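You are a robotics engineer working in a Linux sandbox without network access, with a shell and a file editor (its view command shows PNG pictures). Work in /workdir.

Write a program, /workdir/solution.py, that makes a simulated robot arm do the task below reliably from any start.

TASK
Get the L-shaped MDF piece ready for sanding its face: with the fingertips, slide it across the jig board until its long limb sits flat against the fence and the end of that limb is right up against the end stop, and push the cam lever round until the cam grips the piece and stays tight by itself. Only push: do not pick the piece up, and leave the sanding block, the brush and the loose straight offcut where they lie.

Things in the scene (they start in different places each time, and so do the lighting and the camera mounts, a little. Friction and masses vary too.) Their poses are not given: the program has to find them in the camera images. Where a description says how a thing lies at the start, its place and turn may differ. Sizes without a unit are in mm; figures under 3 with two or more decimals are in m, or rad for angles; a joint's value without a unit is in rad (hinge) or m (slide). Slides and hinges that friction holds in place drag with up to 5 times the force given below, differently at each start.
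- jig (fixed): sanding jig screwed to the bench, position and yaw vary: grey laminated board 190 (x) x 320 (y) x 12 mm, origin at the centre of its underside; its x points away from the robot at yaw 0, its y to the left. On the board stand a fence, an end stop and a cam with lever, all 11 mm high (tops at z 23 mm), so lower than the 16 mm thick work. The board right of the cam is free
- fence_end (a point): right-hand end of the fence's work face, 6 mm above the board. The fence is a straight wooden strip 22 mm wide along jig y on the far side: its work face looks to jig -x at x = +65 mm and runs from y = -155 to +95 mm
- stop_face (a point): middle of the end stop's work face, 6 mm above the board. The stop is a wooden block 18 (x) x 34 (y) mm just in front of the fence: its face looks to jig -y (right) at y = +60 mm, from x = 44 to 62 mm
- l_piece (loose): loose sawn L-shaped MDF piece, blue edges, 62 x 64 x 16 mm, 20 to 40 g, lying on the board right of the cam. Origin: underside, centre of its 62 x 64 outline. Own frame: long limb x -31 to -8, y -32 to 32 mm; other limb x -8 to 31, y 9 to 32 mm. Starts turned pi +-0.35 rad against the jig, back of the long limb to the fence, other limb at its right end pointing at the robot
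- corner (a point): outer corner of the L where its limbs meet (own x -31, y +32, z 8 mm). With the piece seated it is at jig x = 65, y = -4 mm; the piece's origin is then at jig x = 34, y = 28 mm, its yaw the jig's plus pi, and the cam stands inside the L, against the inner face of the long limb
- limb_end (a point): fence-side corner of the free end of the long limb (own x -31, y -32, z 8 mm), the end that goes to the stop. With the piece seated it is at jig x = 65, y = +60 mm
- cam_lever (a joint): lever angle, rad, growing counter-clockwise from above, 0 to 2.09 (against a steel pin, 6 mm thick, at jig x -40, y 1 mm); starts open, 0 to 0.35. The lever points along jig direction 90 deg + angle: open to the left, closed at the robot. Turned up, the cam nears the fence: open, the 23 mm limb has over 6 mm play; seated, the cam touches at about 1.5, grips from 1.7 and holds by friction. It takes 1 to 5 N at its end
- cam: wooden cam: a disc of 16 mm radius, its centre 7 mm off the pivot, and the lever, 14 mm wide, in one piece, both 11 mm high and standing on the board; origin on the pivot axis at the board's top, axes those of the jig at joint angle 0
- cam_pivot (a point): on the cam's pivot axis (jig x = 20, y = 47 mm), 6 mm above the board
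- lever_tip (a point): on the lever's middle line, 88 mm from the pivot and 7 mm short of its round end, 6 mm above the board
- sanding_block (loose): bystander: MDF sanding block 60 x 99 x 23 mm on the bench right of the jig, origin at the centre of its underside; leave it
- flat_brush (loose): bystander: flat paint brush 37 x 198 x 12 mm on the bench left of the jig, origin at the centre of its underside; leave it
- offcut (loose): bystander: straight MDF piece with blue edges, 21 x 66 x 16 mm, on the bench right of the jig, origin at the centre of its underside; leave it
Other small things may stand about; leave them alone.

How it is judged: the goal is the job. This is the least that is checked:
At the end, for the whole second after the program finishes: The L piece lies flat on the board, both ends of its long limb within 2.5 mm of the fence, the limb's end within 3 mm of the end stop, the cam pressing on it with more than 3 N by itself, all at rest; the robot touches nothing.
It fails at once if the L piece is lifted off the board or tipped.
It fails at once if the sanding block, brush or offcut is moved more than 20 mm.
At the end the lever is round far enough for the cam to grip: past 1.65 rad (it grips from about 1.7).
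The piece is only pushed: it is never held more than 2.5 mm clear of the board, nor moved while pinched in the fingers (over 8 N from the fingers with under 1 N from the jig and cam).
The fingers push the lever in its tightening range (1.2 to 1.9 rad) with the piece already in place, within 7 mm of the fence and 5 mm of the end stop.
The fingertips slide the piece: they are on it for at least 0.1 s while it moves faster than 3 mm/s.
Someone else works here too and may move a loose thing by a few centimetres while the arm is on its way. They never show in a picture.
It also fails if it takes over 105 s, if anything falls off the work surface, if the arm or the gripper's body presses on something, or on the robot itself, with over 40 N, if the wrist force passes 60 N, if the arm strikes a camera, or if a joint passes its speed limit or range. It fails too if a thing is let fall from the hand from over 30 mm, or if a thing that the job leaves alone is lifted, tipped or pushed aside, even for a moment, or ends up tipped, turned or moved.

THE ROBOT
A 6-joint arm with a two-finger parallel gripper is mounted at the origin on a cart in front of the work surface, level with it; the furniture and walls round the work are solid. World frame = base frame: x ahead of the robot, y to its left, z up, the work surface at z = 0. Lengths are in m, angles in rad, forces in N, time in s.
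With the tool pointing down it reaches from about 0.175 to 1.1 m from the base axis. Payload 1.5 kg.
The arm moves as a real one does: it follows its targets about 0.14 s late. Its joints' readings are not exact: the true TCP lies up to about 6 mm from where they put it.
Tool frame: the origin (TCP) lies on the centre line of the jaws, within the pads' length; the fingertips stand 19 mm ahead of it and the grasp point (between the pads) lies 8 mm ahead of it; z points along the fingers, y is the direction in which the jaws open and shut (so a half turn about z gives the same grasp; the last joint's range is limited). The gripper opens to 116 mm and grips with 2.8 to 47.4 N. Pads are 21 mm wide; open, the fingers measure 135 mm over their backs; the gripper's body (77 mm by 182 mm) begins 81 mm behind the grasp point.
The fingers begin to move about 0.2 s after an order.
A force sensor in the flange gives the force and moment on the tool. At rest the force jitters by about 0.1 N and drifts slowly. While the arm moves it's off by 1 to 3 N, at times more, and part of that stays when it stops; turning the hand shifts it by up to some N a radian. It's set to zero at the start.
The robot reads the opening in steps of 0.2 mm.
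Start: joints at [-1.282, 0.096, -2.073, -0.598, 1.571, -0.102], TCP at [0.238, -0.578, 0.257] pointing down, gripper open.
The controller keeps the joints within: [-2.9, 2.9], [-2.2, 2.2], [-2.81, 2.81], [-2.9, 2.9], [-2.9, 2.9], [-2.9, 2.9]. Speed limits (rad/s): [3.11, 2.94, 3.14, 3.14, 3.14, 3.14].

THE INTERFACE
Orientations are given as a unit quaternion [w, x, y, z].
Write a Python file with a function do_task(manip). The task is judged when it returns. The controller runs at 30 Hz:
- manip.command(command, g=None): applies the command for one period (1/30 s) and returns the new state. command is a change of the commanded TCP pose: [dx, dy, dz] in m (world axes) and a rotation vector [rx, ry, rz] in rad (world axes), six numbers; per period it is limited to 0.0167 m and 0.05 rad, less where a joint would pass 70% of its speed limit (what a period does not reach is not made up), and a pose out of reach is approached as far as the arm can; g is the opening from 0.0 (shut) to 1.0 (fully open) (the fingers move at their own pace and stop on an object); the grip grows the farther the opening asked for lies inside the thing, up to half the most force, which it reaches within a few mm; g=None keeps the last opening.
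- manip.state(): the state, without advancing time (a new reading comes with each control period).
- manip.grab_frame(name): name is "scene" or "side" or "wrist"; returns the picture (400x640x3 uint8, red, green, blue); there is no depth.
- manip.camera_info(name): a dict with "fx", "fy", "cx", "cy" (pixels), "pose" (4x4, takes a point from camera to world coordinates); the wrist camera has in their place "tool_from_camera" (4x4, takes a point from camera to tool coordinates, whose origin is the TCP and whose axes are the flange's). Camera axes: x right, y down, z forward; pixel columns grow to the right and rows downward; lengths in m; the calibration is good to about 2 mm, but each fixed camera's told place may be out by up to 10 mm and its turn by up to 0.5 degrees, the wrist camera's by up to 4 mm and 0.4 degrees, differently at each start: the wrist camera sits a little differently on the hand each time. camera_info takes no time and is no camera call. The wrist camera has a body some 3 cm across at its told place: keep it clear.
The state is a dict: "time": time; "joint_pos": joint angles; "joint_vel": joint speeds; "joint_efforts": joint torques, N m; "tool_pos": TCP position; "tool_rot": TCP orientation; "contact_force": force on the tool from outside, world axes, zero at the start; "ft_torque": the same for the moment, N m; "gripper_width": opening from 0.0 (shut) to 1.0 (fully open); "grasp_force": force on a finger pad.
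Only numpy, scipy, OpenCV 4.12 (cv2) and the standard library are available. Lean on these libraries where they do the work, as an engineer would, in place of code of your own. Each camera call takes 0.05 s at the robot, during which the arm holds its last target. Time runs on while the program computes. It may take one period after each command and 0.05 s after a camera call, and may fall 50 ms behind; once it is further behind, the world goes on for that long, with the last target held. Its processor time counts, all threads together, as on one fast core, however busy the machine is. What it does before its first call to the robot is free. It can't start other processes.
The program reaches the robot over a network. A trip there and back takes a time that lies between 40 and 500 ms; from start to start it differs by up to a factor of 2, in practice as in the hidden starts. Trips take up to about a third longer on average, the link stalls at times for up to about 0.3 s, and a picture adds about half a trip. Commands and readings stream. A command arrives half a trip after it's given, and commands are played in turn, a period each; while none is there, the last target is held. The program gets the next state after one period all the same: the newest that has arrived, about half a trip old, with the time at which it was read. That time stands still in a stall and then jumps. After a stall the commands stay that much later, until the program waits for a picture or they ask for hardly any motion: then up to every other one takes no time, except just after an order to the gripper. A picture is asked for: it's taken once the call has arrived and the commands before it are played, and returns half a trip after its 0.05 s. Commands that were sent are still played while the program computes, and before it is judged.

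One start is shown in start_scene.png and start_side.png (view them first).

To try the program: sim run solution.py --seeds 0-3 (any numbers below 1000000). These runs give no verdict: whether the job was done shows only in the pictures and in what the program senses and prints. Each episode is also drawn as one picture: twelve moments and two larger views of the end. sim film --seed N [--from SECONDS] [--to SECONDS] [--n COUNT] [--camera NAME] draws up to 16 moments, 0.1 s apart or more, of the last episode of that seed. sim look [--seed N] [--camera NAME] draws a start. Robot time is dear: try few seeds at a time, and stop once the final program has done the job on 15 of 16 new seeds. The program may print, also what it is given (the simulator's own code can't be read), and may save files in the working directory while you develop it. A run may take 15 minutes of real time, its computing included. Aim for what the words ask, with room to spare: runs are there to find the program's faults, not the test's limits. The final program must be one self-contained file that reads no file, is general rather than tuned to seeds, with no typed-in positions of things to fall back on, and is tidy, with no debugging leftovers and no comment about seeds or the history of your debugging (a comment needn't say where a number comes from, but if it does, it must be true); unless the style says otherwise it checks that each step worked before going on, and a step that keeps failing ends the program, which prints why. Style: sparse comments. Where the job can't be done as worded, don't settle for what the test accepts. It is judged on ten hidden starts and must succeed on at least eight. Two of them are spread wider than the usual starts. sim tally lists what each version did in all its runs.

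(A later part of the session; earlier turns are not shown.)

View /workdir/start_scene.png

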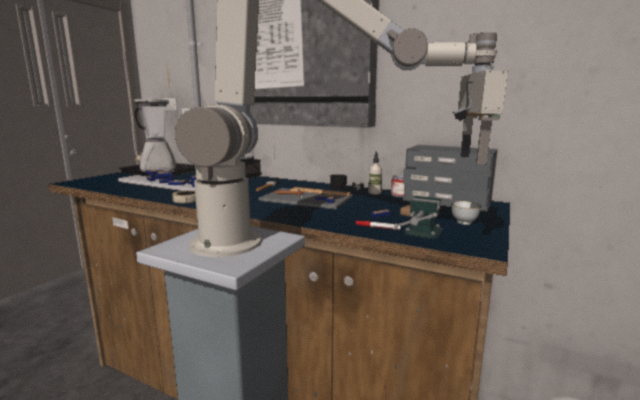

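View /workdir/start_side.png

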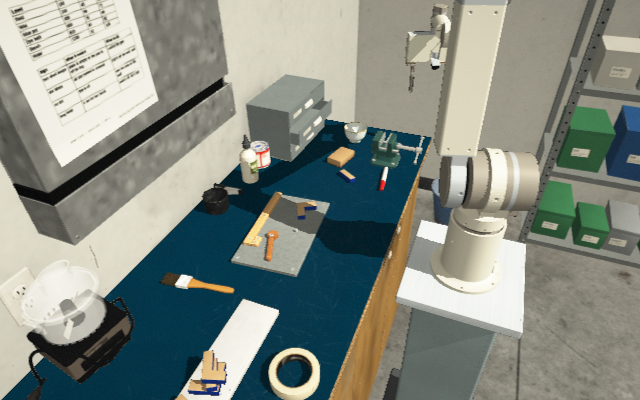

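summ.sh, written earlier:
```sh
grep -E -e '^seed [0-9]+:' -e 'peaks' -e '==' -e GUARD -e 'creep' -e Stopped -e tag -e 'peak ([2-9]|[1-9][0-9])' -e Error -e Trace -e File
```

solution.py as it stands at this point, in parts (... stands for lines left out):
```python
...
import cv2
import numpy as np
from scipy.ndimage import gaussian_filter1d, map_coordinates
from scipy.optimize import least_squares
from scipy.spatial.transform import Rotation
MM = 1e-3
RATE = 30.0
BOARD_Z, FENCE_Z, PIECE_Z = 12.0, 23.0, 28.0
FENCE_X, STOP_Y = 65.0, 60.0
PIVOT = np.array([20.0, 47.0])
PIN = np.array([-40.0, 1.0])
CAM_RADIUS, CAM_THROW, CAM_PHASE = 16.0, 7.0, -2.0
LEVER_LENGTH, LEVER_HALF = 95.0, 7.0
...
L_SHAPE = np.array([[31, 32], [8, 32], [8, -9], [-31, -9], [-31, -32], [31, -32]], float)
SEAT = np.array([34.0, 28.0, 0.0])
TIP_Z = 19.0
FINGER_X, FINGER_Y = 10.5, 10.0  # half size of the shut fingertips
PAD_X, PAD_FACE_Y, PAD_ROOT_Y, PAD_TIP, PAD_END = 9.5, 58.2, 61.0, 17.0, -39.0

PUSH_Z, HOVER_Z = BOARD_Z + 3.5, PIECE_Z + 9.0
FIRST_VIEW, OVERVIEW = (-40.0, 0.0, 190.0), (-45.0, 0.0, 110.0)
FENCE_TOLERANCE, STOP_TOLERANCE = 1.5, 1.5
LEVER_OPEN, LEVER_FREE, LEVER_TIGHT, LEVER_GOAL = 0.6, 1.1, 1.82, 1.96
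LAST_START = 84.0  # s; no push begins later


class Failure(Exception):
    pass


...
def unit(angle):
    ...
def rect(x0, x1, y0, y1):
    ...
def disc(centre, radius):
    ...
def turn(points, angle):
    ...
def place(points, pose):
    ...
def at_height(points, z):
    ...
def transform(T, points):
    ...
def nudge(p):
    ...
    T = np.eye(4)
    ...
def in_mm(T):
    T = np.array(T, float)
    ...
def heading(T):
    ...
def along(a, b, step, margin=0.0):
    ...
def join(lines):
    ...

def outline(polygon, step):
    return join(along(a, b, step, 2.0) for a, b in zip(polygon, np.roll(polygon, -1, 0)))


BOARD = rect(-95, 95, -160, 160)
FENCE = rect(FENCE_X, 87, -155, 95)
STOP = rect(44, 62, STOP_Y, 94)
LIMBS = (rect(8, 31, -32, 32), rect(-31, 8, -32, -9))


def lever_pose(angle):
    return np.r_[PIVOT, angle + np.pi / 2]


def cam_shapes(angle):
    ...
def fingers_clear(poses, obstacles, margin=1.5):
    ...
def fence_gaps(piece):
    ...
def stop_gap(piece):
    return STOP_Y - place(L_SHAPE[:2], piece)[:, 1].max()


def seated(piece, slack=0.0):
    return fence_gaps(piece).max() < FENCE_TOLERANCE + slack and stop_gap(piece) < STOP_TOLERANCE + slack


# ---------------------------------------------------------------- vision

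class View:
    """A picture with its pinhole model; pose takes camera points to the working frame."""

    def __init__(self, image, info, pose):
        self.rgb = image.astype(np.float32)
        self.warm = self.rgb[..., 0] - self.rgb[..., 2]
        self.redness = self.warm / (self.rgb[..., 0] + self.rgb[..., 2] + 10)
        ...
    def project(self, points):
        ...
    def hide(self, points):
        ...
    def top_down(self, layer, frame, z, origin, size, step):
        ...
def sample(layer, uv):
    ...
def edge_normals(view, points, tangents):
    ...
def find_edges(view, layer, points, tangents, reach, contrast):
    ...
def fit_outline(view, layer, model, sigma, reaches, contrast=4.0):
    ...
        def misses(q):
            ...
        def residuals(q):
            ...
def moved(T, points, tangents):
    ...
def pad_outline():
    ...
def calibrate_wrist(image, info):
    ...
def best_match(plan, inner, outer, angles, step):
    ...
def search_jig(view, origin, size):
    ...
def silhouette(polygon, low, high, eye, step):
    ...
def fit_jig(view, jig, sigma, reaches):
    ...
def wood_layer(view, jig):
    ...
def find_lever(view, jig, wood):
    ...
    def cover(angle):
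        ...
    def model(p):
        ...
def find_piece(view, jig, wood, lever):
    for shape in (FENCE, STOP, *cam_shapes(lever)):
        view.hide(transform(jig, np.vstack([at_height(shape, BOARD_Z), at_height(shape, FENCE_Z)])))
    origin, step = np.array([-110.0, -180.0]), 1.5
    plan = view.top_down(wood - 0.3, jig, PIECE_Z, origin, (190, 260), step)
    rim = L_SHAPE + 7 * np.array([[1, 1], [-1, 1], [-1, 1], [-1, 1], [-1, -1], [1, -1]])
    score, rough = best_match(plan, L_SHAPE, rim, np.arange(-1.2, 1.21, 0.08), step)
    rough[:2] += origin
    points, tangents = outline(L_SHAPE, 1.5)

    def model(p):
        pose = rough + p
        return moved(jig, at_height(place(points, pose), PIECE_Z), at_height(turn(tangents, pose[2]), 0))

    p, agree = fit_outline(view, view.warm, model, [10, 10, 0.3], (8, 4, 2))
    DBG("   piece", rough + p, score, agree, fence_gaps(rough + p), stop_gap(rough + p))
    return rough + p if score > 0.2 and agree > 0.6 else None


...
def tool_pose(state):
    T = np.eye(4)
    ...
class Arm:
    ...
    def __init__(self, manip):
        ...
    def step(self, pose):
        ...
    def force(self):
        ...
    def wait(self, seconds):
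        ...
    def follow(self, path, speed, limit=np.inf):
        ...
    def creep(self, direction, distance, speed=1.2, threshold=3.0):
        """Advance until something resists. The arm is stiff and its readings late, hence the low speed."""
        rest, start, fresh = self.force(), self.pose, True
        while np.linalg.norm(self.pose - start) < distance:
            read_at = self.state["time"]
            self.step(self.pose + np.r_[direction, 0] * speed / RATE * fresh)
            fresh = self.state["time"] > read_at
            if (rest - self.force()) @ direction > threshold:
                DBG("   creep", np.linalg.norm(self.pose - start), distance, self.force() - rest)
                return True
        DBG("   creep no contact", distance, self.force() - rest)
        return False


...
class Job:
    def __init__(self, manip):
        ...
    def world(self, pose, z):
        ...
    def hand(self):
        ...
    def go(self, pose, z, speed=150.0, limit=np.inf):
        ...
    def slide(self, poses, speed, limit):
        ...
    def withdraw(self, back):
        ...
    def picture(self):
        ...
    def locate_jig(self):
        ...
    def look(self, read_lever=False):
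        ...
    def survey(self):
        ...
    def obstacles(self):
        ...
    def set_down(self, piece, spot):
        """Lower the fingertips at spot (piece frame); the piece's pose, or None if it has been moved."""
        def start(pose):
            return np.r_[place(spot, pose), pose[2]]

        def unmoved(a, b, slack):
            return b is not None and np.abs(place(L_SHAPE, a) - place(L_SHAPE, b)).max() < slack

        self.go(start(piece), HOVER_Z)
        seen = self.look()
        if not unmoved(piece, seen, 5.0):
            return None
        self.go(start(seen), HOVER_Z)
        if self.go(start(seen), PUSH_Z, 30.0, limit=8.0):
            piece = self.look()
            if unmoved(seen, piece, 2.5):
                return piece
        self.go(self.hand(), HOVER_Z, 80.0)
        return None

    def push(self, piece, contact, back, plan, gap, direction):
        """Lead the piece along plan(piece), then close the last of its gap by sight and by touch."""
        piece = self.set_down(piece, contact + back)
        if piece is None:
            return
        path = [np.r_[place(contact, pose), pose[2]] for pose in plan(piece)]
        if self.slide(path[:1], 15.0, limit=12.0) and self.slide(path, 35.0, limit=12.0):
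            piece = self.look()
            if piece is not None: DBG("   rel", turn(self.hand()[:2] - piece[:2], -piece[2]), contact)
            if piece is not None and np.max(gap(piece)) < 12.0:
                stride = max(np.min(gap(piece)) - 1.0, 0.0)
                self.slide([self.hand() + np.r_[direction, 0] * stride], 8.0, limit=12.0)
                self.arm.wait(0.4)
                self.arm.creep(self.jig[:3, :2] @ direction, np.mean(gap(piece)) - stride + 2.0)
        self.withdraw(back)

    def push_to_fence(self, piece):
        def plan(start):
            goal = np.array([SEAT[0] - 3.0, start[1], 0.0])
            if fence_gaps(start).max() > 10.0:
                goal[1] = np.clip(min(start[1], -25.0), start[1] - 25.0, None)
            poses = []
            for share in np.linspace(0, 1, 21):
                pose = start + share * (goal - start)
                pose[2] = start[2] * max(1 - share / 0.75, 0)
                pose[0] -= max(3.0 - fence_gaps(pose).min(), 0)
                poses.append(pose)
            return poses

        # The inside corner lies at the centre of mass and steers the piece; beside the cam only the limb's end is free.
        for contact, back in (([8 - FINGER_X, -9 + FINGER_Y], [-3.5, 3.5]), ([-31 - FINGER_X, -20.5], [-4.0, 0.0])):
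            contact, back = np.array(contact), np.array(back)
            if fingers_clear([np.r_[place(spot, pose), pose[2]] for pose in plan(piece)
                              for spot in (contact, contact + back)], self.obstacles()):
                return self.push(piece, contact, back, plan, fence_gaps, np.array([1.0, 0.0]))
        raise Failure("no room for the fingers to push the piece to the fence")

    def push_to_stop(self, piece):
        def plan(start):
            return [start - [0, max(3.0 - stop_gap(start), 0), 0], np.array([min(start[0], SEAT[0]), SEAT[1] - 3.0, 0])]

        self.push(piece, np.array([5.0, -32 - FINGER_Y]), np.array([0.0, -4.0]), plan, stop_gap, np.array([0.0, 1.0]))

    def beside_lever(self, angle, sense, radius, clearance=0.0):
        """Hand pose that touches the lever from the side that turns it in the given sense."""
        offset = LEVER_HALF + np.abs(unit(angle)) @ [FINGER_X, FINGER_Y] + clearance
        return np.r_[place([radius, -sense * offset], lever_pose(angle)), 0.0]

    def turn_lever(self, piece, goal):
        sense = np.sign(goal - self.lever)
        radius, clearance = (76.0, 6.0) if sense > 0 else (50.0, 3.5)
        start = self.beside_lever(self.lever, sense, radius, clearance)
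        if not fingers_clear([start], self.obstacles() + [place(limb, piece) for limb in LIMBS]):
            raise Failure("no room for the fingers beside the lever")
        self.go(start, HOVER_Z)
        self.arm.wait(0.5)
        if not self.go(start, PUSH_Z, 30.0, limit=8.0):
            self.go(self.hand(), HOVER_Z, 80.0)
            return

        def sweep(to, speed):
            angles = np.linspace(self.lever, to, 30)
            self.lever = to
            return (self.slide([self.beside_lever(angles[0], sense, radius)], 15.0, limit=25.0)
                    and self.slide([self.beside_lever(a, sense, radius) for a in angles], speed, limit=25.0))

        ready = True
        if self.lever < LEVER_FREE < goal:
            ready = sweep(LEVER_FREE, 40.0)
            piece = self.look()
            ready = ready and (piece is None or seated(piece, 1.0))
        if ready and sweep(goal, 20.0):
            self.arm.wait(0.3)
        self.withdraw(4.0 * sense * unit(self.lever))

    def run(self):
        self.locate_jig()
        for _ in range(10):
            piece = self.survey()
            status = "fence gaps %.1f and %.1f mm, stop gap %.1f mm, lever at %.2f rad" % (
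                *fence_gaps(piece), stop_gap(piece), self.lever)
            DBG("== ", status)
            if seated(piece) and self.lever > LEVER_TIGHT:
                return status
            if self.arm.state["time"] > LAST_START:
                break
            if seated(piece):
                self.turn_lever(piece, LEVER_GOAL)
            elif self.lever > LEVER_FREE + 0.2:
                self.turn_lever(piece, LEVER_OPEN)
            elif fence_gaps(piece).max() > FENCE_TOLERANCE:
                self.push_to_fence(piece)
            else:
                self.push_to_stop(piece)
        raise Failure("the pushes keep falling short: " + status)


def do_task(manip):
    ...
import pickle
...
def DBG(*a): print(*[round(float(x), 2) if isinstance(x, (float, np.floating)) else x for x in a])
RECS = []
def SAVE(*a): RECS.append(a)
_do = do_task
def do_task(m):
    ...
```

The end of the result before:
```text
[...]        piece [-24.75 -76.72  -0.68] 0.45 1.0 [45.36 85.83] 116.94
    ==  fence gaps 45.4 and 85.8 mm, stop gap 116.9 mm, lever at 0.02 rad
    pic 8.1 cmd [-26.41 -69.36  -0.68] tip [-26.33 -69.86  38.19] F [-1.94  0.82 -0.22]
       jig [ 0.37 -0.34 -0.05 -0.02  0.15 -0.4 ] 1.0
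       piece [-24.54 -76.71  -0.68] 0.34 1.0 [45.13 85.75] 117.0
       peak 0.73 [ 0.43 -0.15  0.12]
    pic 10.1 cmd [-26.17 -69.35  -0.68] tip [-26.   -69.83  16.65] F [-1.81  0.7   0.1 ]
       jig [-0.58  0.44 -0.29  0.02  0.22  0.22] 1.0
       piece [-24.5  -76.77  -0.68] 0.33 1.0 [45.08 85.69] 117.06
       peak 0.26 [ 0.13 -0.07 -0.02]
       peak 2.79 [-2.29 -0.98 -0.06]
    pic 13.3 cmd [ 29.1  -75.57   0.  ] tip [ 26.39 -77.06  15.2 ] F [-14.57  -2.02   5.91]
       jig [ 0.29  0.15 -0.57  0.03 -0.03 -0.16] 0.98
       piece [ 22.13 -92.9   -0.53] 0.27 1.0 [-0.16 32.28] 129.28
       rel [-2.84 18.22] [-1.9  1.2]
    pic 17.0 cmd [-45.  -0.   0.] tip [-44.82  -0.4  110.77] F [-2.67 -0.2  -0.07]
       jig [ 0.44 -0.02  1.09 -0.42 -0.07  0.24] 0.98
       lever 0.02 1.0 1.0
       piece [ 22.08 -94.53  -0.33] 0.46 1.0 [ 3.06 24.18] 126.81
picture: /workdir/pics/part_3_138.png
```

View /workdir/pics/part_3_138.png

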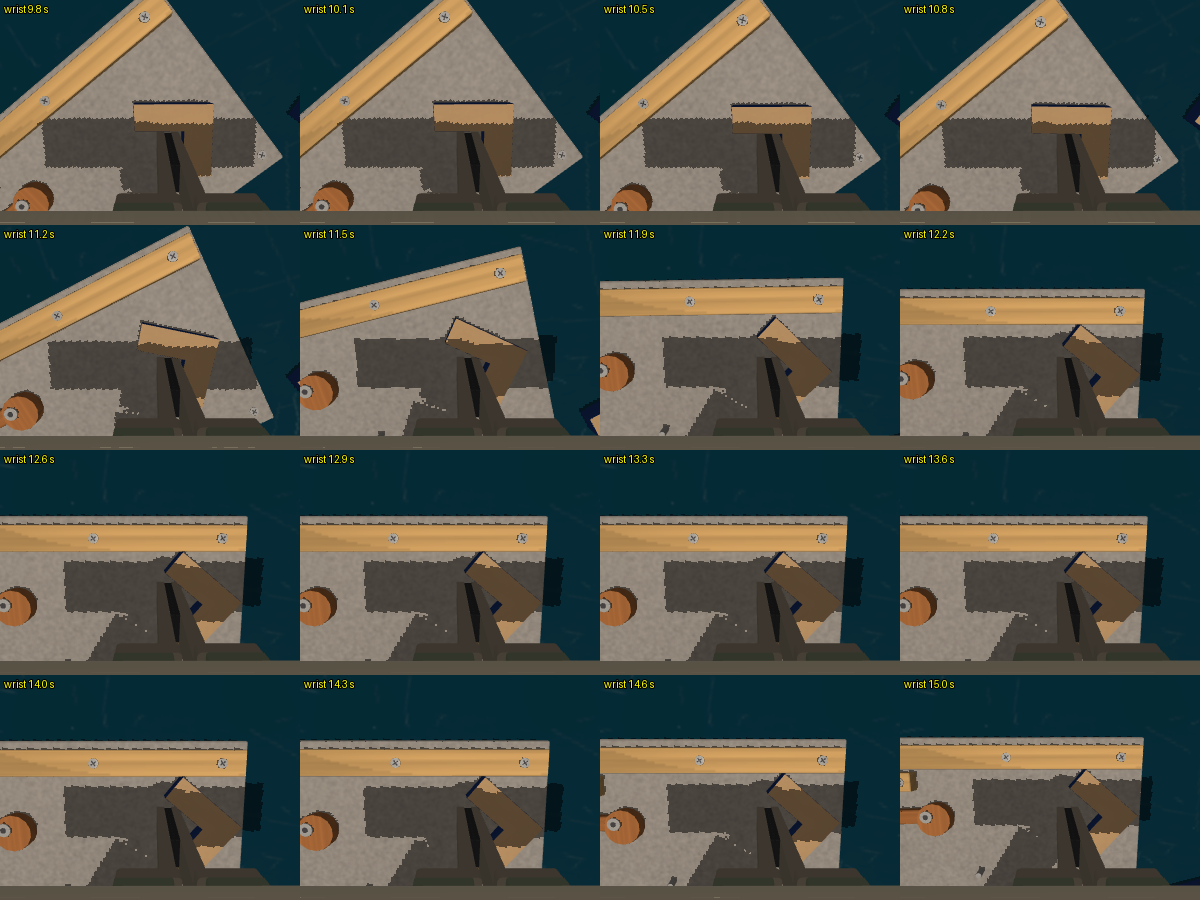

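```bash
cd /workdir; python3 - <<'E'
s=open('dev.py').read()
def rep(a,b):
    global s
    assert s.count(a)==1,a
    s=s.replace(a,b)
def block(a,b,new):
    global s
    i=s.index(a); j=s.index(b,i); s=s[:i]+new+s[j:]
block("    def push(self","    def beside_lever",'''    def push(self, piece, contact, back, plan, gap, direction):
        """Lead the piece along plan(piece), then close the last of its gap by sight and by touch."""
        self.lean = LEAN * direction
        piece = self.set_down(piece, contact + back)
        if piece is None:
            return
        path = [hand_at(contact, pose) for pose in plan(piece)]
        if self.slide(path[:1], 15.0, limit=12.0) and self.slide(path, 30.0, limit=12.0):
            piece = self.look()
            if piece is not None: DBG("   rel", turn(self.hand()[:2] - piece[:2], -piece[2]), contact, piece[2], self.arm.force())
            if piece is None:
                self.arm.creep(self.jig[:3, :2] @ direction, SHORT + 2.0)
            elif np.max(gap(piece)) < 12.0:
                stride = max(np.min(gap(piece)) - 1.0, 0.0)
                self.slide([self.hand() + np.r_[direction, 0] * stride], 8.0, limit=12.0)
                self.arm.wait(0.4)
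                self.arm.creep(self.jig[:3, :2] @ direction, np.max(gap(piece)) - stride + 2.0)
        self.withdraw(-3.0 * direction, back + 3.0 * direction)

    def push_to_fence(self, piece):
        # Pushed in its inside corner the piece turns clockwise, on its short limb's end the other way.
        choices = [(L_SHAPE[2] + [-FINGER_X, FINGER_Y + 0.5], np.array([-4.0, 3.5])),
                   (L_SHAPE[3] + [-FINGER_X, -9.0], np.array([-4.0, 0.0]))]
        for contact, back in choices[::-1] if piece[2] < -0.1 else choices:
            if fingers_clear([hand_at(spot, pose) for pose in path_to_fence(piece)
                              for spot in (contact, contact + back)], self.obstacles()):
                self.push(piece, contact, back, path_to_fence, fence_gaps, np.array([1.0, 0.0]))
                return
        raise Failure("no room for the fingers to push the piece to the fence")

    def push_to_stop(self, piece):
        contact = np.array([CENTRE[0] - 3.0, L_SHAPE[5, 1] - FINGER_Y])
        self.push(piece, contact, np.array([0.0, -4.0]), path_to_stop, stop_gap, np.array([0.0, 1.0]))

''')
rep('''

# ---------------------------------------------------------------- vision''','''

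def hand_at(spot, piece):
    return np.r_[place(spot, piece), piece[2]]


def path_to_fence(piece):
    """Poses that straighten the piece, no faster than a flat fingertip can, and end just short of the fence."""
    centre, yaw = place(CENTRE, piece), piece[2]
    poses = []
    while True:
        pose = np.r_[centre - turn(CENTRE, yaw), yaw]
        overshoot = max(SHORT - fence_gaps(pose).min(), 0.0)
        poses.append(pose - [overshoot, 0, 0])
        if overshoot and yaw == 0:
            return poses
        # Far to the right, bear left to leave the fingers room on the board behind the piece.
        bearing = min(yaw, 0.0) + (0.12 if pose[1] < -100.0 else 0.0)
        centre = centre + unit(bearing) - [overshoot, 0]
        yaw -= np.clip(yaw, -TURN_PER_MM, TURN_PER_MM)


def path_to_stop(piece):
    travel = stop_gap(piece) - SHORT
    # Bearing slightly towards the fence keeps the piece on it.
    return [piece + [0, min(travel, 0), 0], np.array([piece[0] + 0.022 * travel, piece[1] + travel, 0])]


# ---------------------------------------------------------------- vision''')
rep("SEAT = np.array([FENCE_X, STOP_Y]) - L_SHAPE[0]","CENTRE = np.array([7.8, -7.8])  # of mass")
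rep("LAST_START =","SHORT, TURN_PER_MM = 3.0, 0.022\nLAST_START =")
rep('''        def start(pose):
            return np.r_[place(spot, pose), pose[2]]

''','')
s=s.replace("self.go(start(piece)","self.go(hand_at(spot, piece)").replace("self.go(start(seen)","self.go(hand_at(spot, seen)")
rep("score > 0.2 and agree > 0.6","score > 0.2 and agree > 0.75")
open('dev.py','w').write(s)
E
sim run dev.py --seeds 113,138,143,120,159 > o1.txt; sh summ.sh < o1.txt; grep -h '^       piece' o1.txt | sed 's/.*\] \(0\.[0-9]*\) \([01]\.[0-9]*\) \[.*/\2 \1/' | sort | head -5
```

```text
seed 113: ran (52.61 s, 0.13 s of it while the program computed)
  peaks (forces smoothed over 0.04 s; joint_speed as a share of its limit): {'wrist_N': 7.27, 'joint_speed': 0.22}
    ==  fence gaps 45.4 and 85.8 mm, stop gap 116.9 mm, lever at 0.02 rad
       peak 2.24 [-1.75 -0.99 -0.08]
       rel [-42.12 -17.75] [-41.2 -18. ] 0.01 [-3.27 -0.48  0.2 ]
       creep 16.9 2.03 3.35 [-2.11  0.31 -0.36]
    ==  fence gaps 0.4 and -0.0 mm, stop gap 118.5 mm, lever at 0.02 rad
       rel [  7.36 -41.21] [  4.8 -42. ] -0.0 [-2.9  -0.78  0.15]
       creep 33.4 1.97 3.0 [-0.13 -2.11  0.22]
    ==  fence gaps 0.4 and 0.3 mm, stop gap -0.1 mm, lever at 0.02 rad
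       peak 3.97 [ 3.12  1.11 -0.29]
       peak 5.19 [0.86 4.78 0.02]
    ==  fence gaps -0.2 and -0.1 mm, stop gap 0.0 mm, lever at 1.94 rad
    tag 5878
seed 138: ran (51.96 s, 0.12 s of it while the program computed)
  peaks (forces smoothed over 0.04 s; joint_speed as a share of its limit): {'wrist_N': 6.8, 'joint_speed': 0.22}
    ==  fence gaps 36.4 and 76.6 mm, stop gap 131.8 mm, lever at 0.03 rad
       rel [-42.22 -18.51] [-41.2 -18. ] -0.0 [-2.56  0.14 -0.  ]
       creep 16.4 2.3 3.28 [-2.3  -1.18  0.81]
    ==  fence gaps 0.5 and 0.0 mm, stop gap 128.4 mm, lever at 0.03 rad
       rel [  7.59 -41.23] [  4.8 -42. ] -0.01 [-2.2  -0.1   0.08]
       creep 33.0 1.67 3.0 [ 0.33 -2.23 -0.3 ]
    ==  fence gaps -0.1 and -0.1 mm, stop gap -0.0 mm, lever at 0.03 rad
       peak 3.95 [ 2.49  1.27 -0.34]
       peak 3.65 [-0.27  3.38  0.53]
    ==  fence gaps -0.1 and -0.2 mm, stop gap -0.1 mm, lever at 1.93 rad
    tag 5155
seed 143: ran (51.03 s, 0.31 s of it while the program computed)
  peaks (forces smoothed over 0.04 s; joint_speed as a share of its limit): {'wrist_N': 5.13, 'joint_speed': 0.2}
    ==  fence gaps 38.1 and 77.6 mm, stop gap 120.6 mm, lever at 0.16 rad
       rel [-41.92 -18.09] [-41.2 -18. ] -0.0 [-1.68  0.1   0.17]
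       creep 16.2 1.87 3.22 [-2.12  0.76  0.82]
    ==  fence gaps 0.5 and 0.2 mm, stop gap 122.0 mm, lever at 0.16 rad
       rel [  7.24 -41.18] [  4.8 -42. ] -0.0 [-1.39  0.53  0.25]
       creep 32.5 2.0 3.0 [-0.3 -2.1  0.3]
    ==  fence gaps 0.5 and 0.5 mm, stop gap 0.1 mm, lever at 0.16 rad
       peak 4.56 [1.12 3.93 0.54]
    ==  fence gaps 0.1 and 0.1 mm, stop gap 0.1 mm, lever at 1.95 rad
    tag 6373
seed 120: ran (50.06 s, 0.77 s of it while the program computed)
  peaks (forces smoothed over 0.04 s; joint_speed as a share of its limit): {'wrist_N': 4.73, 'joint_speed': 0.22}
    ==  fence gaps 36.2 and 63.9 mm, stop gap 116.0 mm, lever at 0.34 rad
       rel [-42.28 -18.41] [-41.2 -18. ] -0.0 [-1.15 -0.36 -0.05]
       creep 16.1 2.0 3.08 [-2.07 -0.44  0.29]
    ==  fence gaps -0.0 and 0.1 mm, stop gap 116.7 mm, lever at 0.34 rad
       rel [  7.68 -41.18] [  4.8 -42. ] -0.0 [-1.03 -0.41 -0.25]
       creep 31.9 1.73 3.0 [-0.45 -2.08 -0.07]
    ==  fence gaps 0.2 and 0.3 mm, stop gap -0.0 mm, lever at 0.34 rad
       peak 3.98 [0.79 3.88 0.38]
    ==  fence gaps -0.2 and 0.1 mm, stop gap 0.0 mm, lever at 1.95 rad
    tag 5038
seed 159: ran (51.0 s)
  peaks (forces smoothed over 0.04 s; joint_speed as a share of its limit): {'wrist_N': 4.89, 'joint_speed': 0.34}
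    ==  fence gaps 87.2 and 50.1 mm, stop gap 108.5 mm, lever at 0.06 rad
       peak 2.13 [-1.84  0.66  0.23]
       rel [-2.83  1.83] [-1.9  1.2] -0.03 [ 0.12 -2.87 -0.29]
       creep 16.0 2.4 4.95 [-2.11  0.58  1.98]
    ==  fence gaps -0.0 and 0.1 mm, stop gap 116.3 mm, lever at 0.06 rad
       rel [  7.98 -41.22] [  4.8 -42. ] -0.0 [ 0.13 -2.86 -0.72]
       creep 32.1 1.53 3.0 [-0.78 -2.38  0.01]
    ==  fence gaps 0.3 and 0.5 mm, stop gap 0.2 mm, lever at 0.06 rad
       peak 2.31 [ 1.55  0.58 -0.72]
       peak 3.98 [1.06 3.71 0.51]
    ==  fence gaps -0.0 and 0.1 mm, stop gap 0.2 mm, lever at 1.95 rad
    tag 6975
0.87 0.37
0.98 0.36
0.99 0.36
0.99 0.37
1.0 0.26
```

```bash
cd /workdir; cp dev.py rec.py; cat >> rec.py <<'E'
_sv, _tl = Job.survey, Job.turn_lever
N = {'s': 0, 'o': 0}
def sv(self):
    p = _sv(self); N['s'] += 1
    if N['s'] == 1: return p + [22, 18, 0.2]
    if self.lever > 1.8 and not N['o']:
        N['o'] = 1; return p + [0, -3, 0]
    return p
Job.survey = sv
E
sim run rec.py --seeds 5,6 > o1.txt; sh summ.sh < o1.txt
cat > t8.py <<'E'
import dev,pickle
from dev import *
dev.DBG=lambda *a:None
r=pickle.load(open('d/p5216.pkl','rb')); si=r[0]['info']; info=r[1]['info']
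for s,tag in ((111,7009),(113,5878),(115,6142),(120,5038),(137,7094),(138,5155),(143,6373),(144,6619),(145,6479),(151,5059),(159,6975)):
    v=View(cv2.imread(f'lk/s{s}.png')[:,:,::-1],si,in_mm(si['pose']))
    J=search_jig(v,(200,-450),(650,900)); w=wood_layer(v,J)
    plan=v.top_down(w-.3,J,28,(-110,-180),(160,180),1.5)
    rim = L_SHAPE + 7 * np.array([[1, 1], [-1, 1], [-1, 1], [-1, 1], [-1, -1], [1, -1]])
    a=best_match(plan,L_SHAPE,rim,np.arange(-1,1,.08),1.5)[1]+[-110,-180,0]
    im,pose,jig=pickle.load(open(f'd/r{tag}.pkl','rb'))[1]; v=View(im,info,pose)
    print(s,a,find_piece(v,jig,wood_layer(v,jig),.2))
E
python3 t8.py
```

```text
seed 5: ran (90.19 s, 0.34 s of it while the program computed)
  peaks (forces smoothed over 0.04 s; joint_speed as a share of its limit): {'wrist_N': 7.58, 'joint_speed': 0.23}
    ==  fence gaps 40.2 and 51.0 mm, stop gap 116.5 mm, lever at 0.09 rad
    ==  fence gaps 53.3 and 76.5 mm, stop gap 138.1 mm, lever at 0.02 rad
       rel [-42.16 -17.98] [-41.2 -18. ] -0.01 [-2.06 -1.93 -0.24]
       creep 20.1 2.3 3.35 [-2.37 -0.23  1.03]
    ==  fence gaps -0.1 and 0.0 mm, stop gap 131.2 mm, lever at 0.02 rad
       rel [  8.34 -41.17] [  4.8 -42. ] -0.0 [-1.47 -2.91 -0.06]
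       creep 36.9 1.87 3.0 [-0.25 -2.05 -0.11]
    ==  fence gaps 0.4 and 0.5 mm, stop gap 0.1 mm, lever at 0.02 rad
       peak 4.37 [ 3.29  0.41 -0.06]
       peak 5.65 [ 1.12  5.52 -0.41]
    ==  fence gaps 0.0 and 0.2 mm, stop gap 3.2 mm, lever at 1.95 rad
       peak 7.86 [-3.19 -3.04  0.56]
    ==  fence gaps -0.1 and -0.1 mm, stop gap 5.4 mm, lever at 0.59 rad
       rel [  5.17 -41.25] [  4.8 -42. ] -0.0 [-1.38 -3.19 -0.37]
       creep 72.4 1.37 3.0 [-0.08 -2.04  0.12]
    ==  fence gaps 0.5 and 0.6 mm, stop gap 0.1 mm, lever at 0.59 rad
       peak 3.7 [3.35 0.11 0.02]
       peak 6.36 [ 1.39  5.71 -0.77]
    ==  fence gaps 0.0 and 0.2 mm, stop gap 0.2 mm, lever at 1.94 rad
    tag 7861
seed 6: ran (90.07 s, 0.33 s of it while the program computed)
  peaks (forces smoothed over 0.04 s; joint_speed as a share of its limit): {'wrist_N': 6.68, 'joint_speed': 0.19}
    ==  fence gaps 54.8 and 57.2 mm, stop gap 97.8 mm, lever at 0.24 rad
    ==  fence gaps 71.3 and 86.5 mm, stop gap 118.4 mm, lever at 0.24 rad
       rel [-42.74 -17.97] [-41.2 -18. ] 0.08 [-3.65 -0.48 -0.17]
       creep 20.2 2.37 6.78 [-2.31 -0.29  0.82]
    ==  fence gaps 0.4 and -0.1 mm, stop gap 117.3 mm, lever at 0.24 rad
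       rel [  7.07 -41.28] [  4.8 -42. ] -0.0 [-3.86 -0.56  0.15]
       creep 36.5 1.87 3.0 [-0.61 -2.51  1.17]
    ==  fence gaps -0.1 and 0.0 mm, stop gap 0.7 mm, lever at 0.24 rad
       peak 4.12 [ 3.03  0.66 -0.74]
       peak 4.76 [0.2  4.75 0.17]
    ==  fence gaps -0.1 and -0.1 mm, stop gap 3.7 mm, lever at 1.93 rad
       peak 7.53 [-3.42 -2.19 -0.85]
    ==  fence gaps -0.0 and 0.1 mm, stop gap 5.5 mm, lever at 0.61 rad
       rel [  5.01 -41.37] [  4.8 -42. ] -0.0 [-4.08 -0.47  0.42]
       creep 72.2 1.8 3.0 [ 0.1  -2.26  2.17]
    ==  fence gaps 0.1 and 0.0 mm, stop gap 0.0 mm, lever at 0.61 rad
       peak 3.43 [3.02 0.8  0.07]
       peak 5.22 [0.44 5.2  0.2 ]
    ==  fence gaps -0.2 and -0.2 mm, stop gap -0.0 mm, lever at 1.93 rad
    tag 5336
111 [  -0.5  -112.5     0.36] [  -2.99 -107.38    0.3 ]
113 [-23.   -79.5   -0.68] [-25.92 -76.78  -0.68]
115 [-48.5  -90.    -0.12] [-51.53 -86.32  -0.13]
120 [-11.   -85.5   -0.44] [-14.42 -82.09  -0.44]
137 [ -42.5 -112.5   -0.2] [-47.02 -94.35  -0.18]
138 [-18.5  -91.5   -0.68] [-17.26 -92.04  -0.68]
143 [-14.   -87.    -0.68] [-18.23 -81.11  -0.66]
144 [ -27.5  -117.      0.12] [ -26.33 -109.98    0.13]
145 [  1.  -61.5   0.6] [ -4.34 -58.64   0.59]
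151 [ -42.5 -109.5    0.2] [ -43.08 -112.84    0.17]
159 [-27.5 -99.    0.6] [-30.08 -93.11   0.61]
```

```bash
cd /workdir; python3 - <<'E'
import re
s=open('dev.py').read()
s=s[:s.index('#DEV')]
s=''.join(l for l in s.splitlines(True) if not re.search(r'DBG\(|SAVE\(|peak = 0|peak = max\(peak',l))
def rep(a,b):
    global s
    assert s.count(a)==1,a
    s=s.replace(a,b)
rep("SHORT, TURN_PER_MM = 3.0, 0.022\n","SHORT = 3.0  # a quick push stops this far from the fence or the stop\nTURN_PER_MM = 0.022\n")
rep("LIMBS = (rect(8, 31, -32, 32), rect(-31, 8, -32, -9))\n","")
rep("self.obstacles() + [place(limb, piece) for limb in LIMBS]","self.obstacles() + [place(limb, piece) for limb in LIMBS]")
rep("STOP = rect(44, 62, STOP_Y, 94)\n","STOP = rect(44, 62, STOP_Y, 94)\nLIMBS = (rect(8, 31, -32, 32), rect(-31, 8, -32, -9))\n")
rep('''                self.arm.creep(self.jig[:3, :2] @ direction, SHORT''','''                self.arm.creep(self.jig[:3, :2] @ direction, SHORT''')
rep('''@ direction > threshold:
                return True
        return False
''','''@ direction > threshold:
                break
''')
rep('''    def run(self):
''','''    def run(self):
        """Measure, make the push that is needed, and measure again, until the piece is clamped."""
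''')
open('solution.py','w').write(s)
E
sed -n '1,45p;345,620p' solution.py; python3 -m pyflakes solution.py 2>&1 | head
```

```bash
cd /workdir; sim run solution.py --seeds 2000-2007
```

```text
"""Slide the L piece against the jig's fence and end stop, then close the cam on it.

The wrist camera measures jig, piece and lever; the shut fingertips do all the pushing.
Lengths are in mm. A planar pose is (x, y, yaw) in the jig's frame.
"""
import cv2
import numpy as np
from scipy.ndimage import gaussian_filter1d, map_coordinates
from scipy.optimize import least_squares
from scipy.spatial.transform import Rotation

MM = 1e-3
RATE = 30.0

BOARD_Z, FENCE_Z, PIECE_Z = 12.0, 23.0, 28.0
FENCE_X, STOP_Y = 65.0, 60.0
PIVOT = np.array([20.0, 47.0])
PIN = np.array([-40.0, 1.0])
CAM_RADIUS, CAM_THROW, CAM_PHASE = 16.0, 7.0, -2.0
LEVER_LENGTH, LEVER_HALF = 95.0, 7.0

# The piece is modelled the way round it lies when seated, so its seated yaw is 0.
L_SHAPE = np.array([[31, 32.3], [8.6, 32.3], [8.6, -9], [-30.7, -9], [-30.7, -32.3], [31, -32.3]])
CENTRE = np.array([7.8, -7.8])  # of mass

TIP_Z = 19.0
FINGER_X, FINGER_Y = 10.5, 9.7  # half size of the shut fingertips
PAD_X, PAD_FACE_Y, PAD_ROOT_Y, PAD_TIP, PAD_END = 9.5, 58.2, 61.0, 17.0, -39.0

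# The piece stands taller than fence and stop, and tips over them if pressed at its top edge.
# The fingers therefore lean, tips first, and touch it low down.
LEAN = 0.13
PUSH_Z, HOVER_Z = BOARD_Z + 3.8, PIECE_Z + 9.0
FIRST_VIEW, OVERVIEW = (-40.0, 0.0, 190.0), (-45.0, 0.0, 110.0)
FENCE_TOLERANCE, STOP_TOLERANCE = 1.5, 1.7
LEVER_OPEN, LEVER_FREE, LEVER_TIGHT, LEVER_GOAL = 0.6, 1.1, 1.82, 1.96
SHORT = 3.0  # a quick push stops this far from the fence or the stop
TURN_PER_MM = 0.022
LAST_START = 84.0  # s; no push begins later


class Failure(Exception):
    pass


        return sample(layer, view.project(transform(jig, at_height(place(band, lever_pose(angle)), FENCE_Z)))).mean()

    def model(p):
        pose = lever_pose(rough + p[0])
        return moved(jig, at_height(place(sides[0], pose), (BOARD_Z + FENCE_Z) / 2),
                     at_height(turn(sides[1], pose[2]), 0))

    rough = max(np.arange(-0.1, 2.2, 0.03), key=cover)
    p, agree = fit_outline(view, view.warm, model, [0.2], (8, 5))
    return rough + p[0] if cover(rough) > 0.6 and agree > 0.35 else None


def find_piece(view, jig, wood, lever):
    for shape in (FENCE, STOP, *cam_shapes(lever)):
        view.hide(transform(jig, np.vstack([at_height(shape, BOARD_Z), at_height(shape, FENCE_Z)])))
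    origin, step = np.array([-110.0, -180.0]), 1.5
    plan = view.top_down(wood - 0.3, jig, PIECE_Z, origin, (190, 260), step)
    rim = L_SHAPE + 7 * np.array([[1, 1], [-1, 1], [-1, 1], [-1, 1], [-1, -1], [1, -1]])
    score, rough = best_match(plan, L_SHAPE, rim, np.arange(-1.2, 1.21, 0.08), step)
    rough[:2] += origin
    points, tangents = outline(L_SHAPE, 1.5)

    def model(p):
        pose = rough + p
        return moved(jig, at_height(place(points, pose), PIECE_Z), at_height(turn(tangents, pose[2]), 0))

    p, agree = fit_outline(view, view.warm, model, [10, 10, 0.3], (8, 4, 2))
    return rough + p if score > 0.2 and agree > 0.75 else None


# ---------------------------------------------------------------- arm

def tool_pose(state):
    T = np.eye(4)
    T[:3, :3] = Rotation.from_quat(np.roll(state["tool_rot"], -1)).as_matrix()
    T[:3, 3] = np.asarray(state["tool_pos"]) / MM
    return T


def fingertips(tool):
    return transform(tool, np.array([0, 0, TIP_Z]))


class Arm:
    """Moves the shut fingertips to poses (x, y, z, yaw, forward lean, leftward lean) in the world."""

    def __init__(self, manip):
        self.manip = manip
        self.state = manip.state()
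        tool = tool_pose(self.state)
        self.pose = np.r_[fingertips(tool), heading(tool), 0, 0]
        self.tcp, self.rotation = tool[:3, 3], Rotation.from_matrix(tool[:3, :3])
        self.forces = [self.state["contact_force"]]

    def step(self, pose):
        rotation = Rotation.from_euler("xyz", [np.pi + pose[5], -pose[4], pose[3]])
        tcp = pose[:3] - rotation.apply([0, 0, TIP_Z])
        self.state = self.manip.command(np.r_[(tcp - self.tcp) * MM, (rotation * self.rotation.inv()).as_rotvec()], 0.0)
        self.pose, self.tcp, self.rotation = pose, tcp, rotation
        self.forces = self.forces[-2:] + [self.state["contact_force"]]

    def force(self):
        return np.mean(self.forces, axis=0)

    def wait(self, seconds):
        for _ in range(int(round(seconds * RATE))):
            self.step(self.pose)

    def follow(self, path, speed, limit=np.inf):
        """Run smoothly through the poses; False if the force changed by more than limit on the way."""
        path = np.vstack([self.pose, path])
        moves = np.diff(path, axis=0)
        cost = np.maximum(np.linalg.norm(moves[:, :3], axis=1) / speed, np.linalg.norm(moves[:, 3:], axis=1) / 0.8)
        clock = np.r_[0, np.cumsum(cost + 1e-6)]
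        ramp = np.hanning(int(RATE * max(0.3, speed / 500)) + 2)
        rates = np.convolve(np.ones(int(clock[-1] * RATE) + 1), ramp[1:-1])
        rest = self.force()
        for t in np.cumsum(rates) / rates.sum() * clock[-1]:
            self.step(np.array([np.interp(t, clock, column) for column in path.T]))
            if np.linalg.norm(self.force() - rest) > limit:
                return False
        return True

    def creep(self, direction, distance, speed=1.0, threshold=2.0):
        """Advance until something resists. The arm is stiff and its readings late, hence the low speed."""
        rest, start, fresh = self.force(), self.pose, True
        while np.linalg.norm(self.pose - start) < distance:
            read_at = self.state["time"]
            self.step(self.pose + np.r_[direction, 0, 0, 0] * speed / RATE * fresh)
            fresh = self.state["time"] > read_at
            if (rest - self.force()) @ direction > threshold:
                break


# ---------------------------------------------------------------- the job

class Job:
    def __init__(self, manip):
        self.manip = manip
        self.arm = Arm(manip)
        self.info = manip.camera_info("wrist")
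        self.camera = calibrate_wrist(manip.grab_frame("wrist"), self.info)
        side = manip.camera_info("side")
        self.jig = search_jig(View(manip.grab_frame("side"), side, in_mm(side["pose"])), (200, -450), (650, 900))
        self.lever = None
        self.lean = np.zeros(2)

    def world(self, pose, z):
        return np.r_[transform(self.jig, np.r_[pose[:2], z]), heading(self.jig) + pose[2], self.lean]

    def hand(self):
        x, y, _ = transform(np.linalg.inv(self.jig), self.arm.pose[:3])
        return np.array([x, y, self.arm.pose[3] - heading(self.jig)])

    def go(self, pose, z, speed=150.0, limit=np.inf):
        return self.arm.follow([self.world(pose, z)], speed, limit)

    def slide(self, poses, speed, limit):
        return self.arm.follow([self.world(pose, PUSH_Z) for pose in poses], speed, limit)

    def withdraw(self, *steps):
        """Let go before rising, so that nothing is dragged upwards."""
        for step, speed in zip(steps, (8.0, 25.0)):
            self.go(self.hand() + np.r_[step, 0], PUSH_Z, speed)
        self.arm.wait(0.15)
        self.go(self.hand(), HOVER_Z, 80.0)

    def picture(self):
        self.arm.wait(0.4)
        for _ in range(4):
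            image = self.manip.grab_frame("wrist")
            self.arm.wait(0.1)
            if np.abs(self.arm.state["joint_vel"]).max() < 0.015:
                break
        tool = tool_pose(self.arm.state)
        view = View(image, self.info, tool @ self.camera)
        view.hide(transform(tool, np.vstack([at_height(rect(-13, 13, -12, 12), TIP_Z + 2),
                                             at_height(rect(-13, 13, -24, 24), -75)])))
        view.clear[360:] = 0
        return view

    def locate_jig(self):
        for _ in range(3):
            self.go([*FIRST_VIEW[:2], 0], FIRST_VIEW[2], 300.0)
            view = self.picture()
            self.jig = search_jig(view, self.jig[:2, 3] - 230, (460, 460))
            jig = fit_jig(view, self.jig, [10, 10, 6, 8, 8, 50], (12, 6, 3, 2))
            if jig is not None:
                self.jig = jig
                return
        raise Failure("the jig's outline does not match the picture")

    def look(self, read_lever=False):
        """The piece's pose, or None if it is not seen; also trims the jig's pose."""
        view = self.picture()
        jig = fit_jig(view, self.jig, [1, 1, 0.5, 1, 1, 2], (6, 3, 2))
        if jig is not None:
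            self.jig = jig
        wood = wood_layer(view, self.jig)
        if read_lever:
            self.lever = find_lever(view, self.jig, wood)
        return None if self.lever is None else find_piece(view, self.jig, wood, self.lever)

    def survey(self):
        self.lean = np.zeros(2)
        for x, y, z in (OVERVIEW, FIRST_VIEW, np.add(OVERVIEW, [-40, 30, 30])):
            self.go([x, y, 0], z)
            piece = self.look(read_lever=True)
            if piece is not None:
                return piece
        raise Failure("cannot see the lever" if self.lever is None else "cannot see the piece on the board")

    def obstacles(self):
        return [FENCE, STOP, disc(PIN, 3.0), *cam_shapes(self.lever)]

    def set_down(self, piece, spot):
        """Lower the fingertips at spot (piece frame); the piece's pose, or None if it has been moved."""
        def unmoved(a, b, slack):
            return b is not None and np.abs(place(L_SHAPE, a) - place(L_SHAPE, b)).max() < slack

        self.go(hand_at(spot, piece), HOVER_Z)
        seen = self.look()
        if not unmoved(piece, seen, 5.0):
            return None
        self.go(hand_at(spot, seen), HOVER_Z)
        if self.go(hand_at(spot, seen), PUSH_Z, 30.0, limit=8.0):
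            piece = self.look()
            if unmoved(seen, piece, 2.5):
                return piece
        self.go(self.hand(), HOVER_Z, 80.0)
        return None

    def push(self, piece, contact, back, plan, gap, direction):
        """Lead the piece along plan(piece), then close the last of its gap by sight and by touch."""
        self.lean = LEAN * direction
        piece = self.set_down(piece, contact + back)
        if piece is None:
            return
        path = [hand_at(contact, pose) for pose in plan(piece)]
        if self.slide(path[:1], 15.0, limit=12.0) and self.slide(path, 30.0, limit=12.0):
            piece = self.look()
            if piece is None:
                self.arm.creep(self.jig[:3, :2] @ direction, SHORT + 2.0)
            elif np.max(gap(piece)) < 12.0:
                stride = max(np.min(gap(piece)) - 1.0, 0.0)
                self.slide([self.hand() + np.r_[direction, 0] * stride], 8.0, limit=12.0)
                self.arm.wait(0.4)
                self.arm.creep(self.jig[:3, :2] @ direction, np.max(gap(piece)) - stride + 2.0)
        self.withdraw(-3.0 * direction, back + 3.0 * direction)

    def push_to_fence(self, piece):
        # Pushed in its inside corner the piece turns clockwise, on its short limb's end the other way.
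        choices = [(L_SHAPE[2] + [-FINGER_X, FINGER_Y + 0.5], np.array([-4.0, 3.5])),
                   (L_SHAPE[3] + [-FINGER_X, -9.0], np.array([-4.0, 0.0]))]
        for contact, back in choices[::-1] if piece[2] < -0.1 else choices:
            if fingers_clear([hand_at(spot, pose) for pose in path_to_fence(piece)
                              for spot in (contact, contact + back)], self.obstacles()):
                self.push(piece, contact, back, path_to_fence, fence_gaps, np.array([1.0, 0.0]))
                return
        raise Failure("no room for the fingers to push the piece to the fence")

    def push_to_stop(self, piece):
        contact = np.array([CENTRE[0] - 3.0, L_SHAPE[5, 1] - FINGER_Y])
        self.push(piece, contact, np.array([0.0, -4.0]), path_to_stop, stop_gap, np.array([0.0, 1.0]))

    def beside_lever(self, angle, sense, radius, clearance=0.0):
        """Hand pose that touches the lever from the side that turns it in the given sense."""
        offset = LEVER_HALF + np.abs(unit(angle)) @ [FINGER_X, FINGER_Y] + clearance
        return np.r_[place([radius, -sense * offset], lever_pose(angle)), 0.0]

    def turn_lever(self, piece, goal):
        sense = np.sign(goal - self.lever)
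        radius, clearance = (76.0, 6.0) if sense > 0 else (50.0, 3.5)
        start = self.beside_lever(self.lever, sense, radius, clearance)
        if not fingers_clear([start], self.obstacles() + [place(limb, piece) for limb in LIMBS]):
            raise Failure("no room for the fingers beside the lever")
        self.go(start, HOVER_Z)
        self.arm.wait(0.5)
        if not self.go(start, PUSH_Z, 30.0, limit=8.0):
            self.go(self.hand(), HOVER_Z, 80.0)
            return

        def sweep(to, speed):
            angles = np.linspace(self.lever, to, 30)
            self.lever = to
            return (self.slide([self.beside_lever(angles[0], sense, radius)], 15.0, limit=25.0)
                    and self.slide([self.beside_lever(a, sense, radius) for a in angles], speed, limit=25.0))

        ready = True
        if self.lever < LEVER_FREE < goal:
            ready = sweep(LEVER_FREE, 40.0)
            piece = self.look()
            ready = ready and (piece is None or seated(piece, 1.0))
        if ready and sweep(goal, 20.0):
            self.arm.wait(0.3)
        self.withdraw(*[2.0 * sense * unit(self.lever)] * 2)

    def run(self):
        """Measure, make the push that is needed, and measure again, until the piece is clamped."""
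        self.locate_jig()
        for _ in range(10):
            piece = self.survey()
            status = "fence gaps %.1f and %.1f mm, stop gap %.1f mm, lever at %.2f rad" % (
                *fence_gaps(piece), stop_gap(piece), self.lever)
            if seated(piece) and self.lever > LEVER_TIGHT:
                return status
            if self.arm.state["time"] > LAST_START:
                break
            if seated(piece):
                self.turn_lever(piece, LEVER_GOAL)
            elif self.lever > LEVER_FREE + 0.2:
                self.turn_lever(piece, LEVER_OPEN)
            elif fence_gaps(piece).max() > FENCE_TOLERANCE:
                self.push_to_fence(piece)
            else:
                self.push_to_stop(piece)
```

```text
seed 2000: ran (50.03 s, 0.8 s of it while the program computed)
  peaks (forces smoothed over 0.04 s; joint_speed as a share of its limit): {'wrist_N': 7.17, 'joint_speed': 0.21}
  printed:
    Clamped: fence gaps -0.2 and 0.1 mm, stop gap 0.3 mm, lever at 1.94 rad
seed 2001: ran (51.73 s, 0.72 s of it while the program computed)
  peaks (forces smoothed over 0.04 s; joint_speed as a share of its limit): {'wrist_N': 5.45, 'joint_speed': 0.25}
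  printed:
    Clamped: fence gaps -0.1 and -0.0 mm, stop gap 0.0 mm, lever at 1.94 rad
seed 2002: ran (49.73 s, 0.71 s of it while the program computed)
  peaks (forces smoothed over 0.04 s; joint_speed as a share of its limit): {'wrist_N': 8.05, 'joint_speed': 0.21}
  printed:
    Clamped: fence gaps -0.1 and -0.0 mm, stop gap -0.0 mm, lever at 1.95 rad
seed 2003: ran (51.12 s, 0.55 s of it while the program computed)
  peaks (forces smoothed over 0.04 s; joint_speed as a share of its limit): {'wrist_N': 5.46, 'joint_speed': 0.2}
  printed:
    Clamped: fence gaps -0.1 and 0.0 mm, stop gap 0.4 mm, lever at 1.94 rad
seed 2004: ran (51.89 s, 0.07 s of it while the program computed)
  peaks (forces smoothed over 0.04 s; joint_speed as a share of its limit): {'wrist_N': 9.21, 'joint_speed': 0.22}
  printed:
    Clamped: fence gaps -0.0 and 0.1 mm, stop gap 0.0 mm, lever at 1.94 rad
seed 2005: ran (51.83 s, 0.12 s of it while the program computed)
  peaks (forces smoothed over 0.04 s; joint_speed as a share of its limit): {'wrist_N': 10.37, 'joint_speed': 0.25}
  printed:
    Clamped: fence gaps 0.1 and 0.2 mm, stop gap 0.1 mm, lever at 1.94 rad
seed 2006: ran (60.24 s, 0.17 s of it while the program computed)
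  peaks (forces smoothed over 0.04 s; joint_speed as a share of its limit): {'wrist_N': 8.33, 'joint_speed': 0.22}
  printed:
    Clamped: fence gaps -0.1 and -0.0 mm, stop gap 0.1 mm, lever at 1.94 rad
seed 2007: ran (61.28 s, 0.36 s of it while the program computed)
  peaks (forces smoothed over 0.04 s; joint_speed as a share of its limit): {'wrist_N': 8.32, 'joint_speed': 0.22}
  printed:
    Clamped: fence gaps -0.1 and 0.0 mm, stop gap -0.0 mm, lever at 1.93 rad
seed 2000 drawn, picture: /workdir/pics/film_38_2000.png
seed 2001 drawn, picture: /workdir/pics/film_38_2001.png
seed 2002 drawn, picture: /workdir/pics/film_38_2002.png
seed 2003 drawn, picture: /workdir/pics/film_38_2003.png
seed 2004 drawn, picture: /workdir/pics/film_38_2004.png
seed 2005 drawn, picture: /workdir/pics/film_38_2005.png
seed 2006 drawn, picture: /workdir/pics/film_38_2006.png
seed 2007 drawn, picture: /workdir/pics/film_38_2007.png
8 run
```

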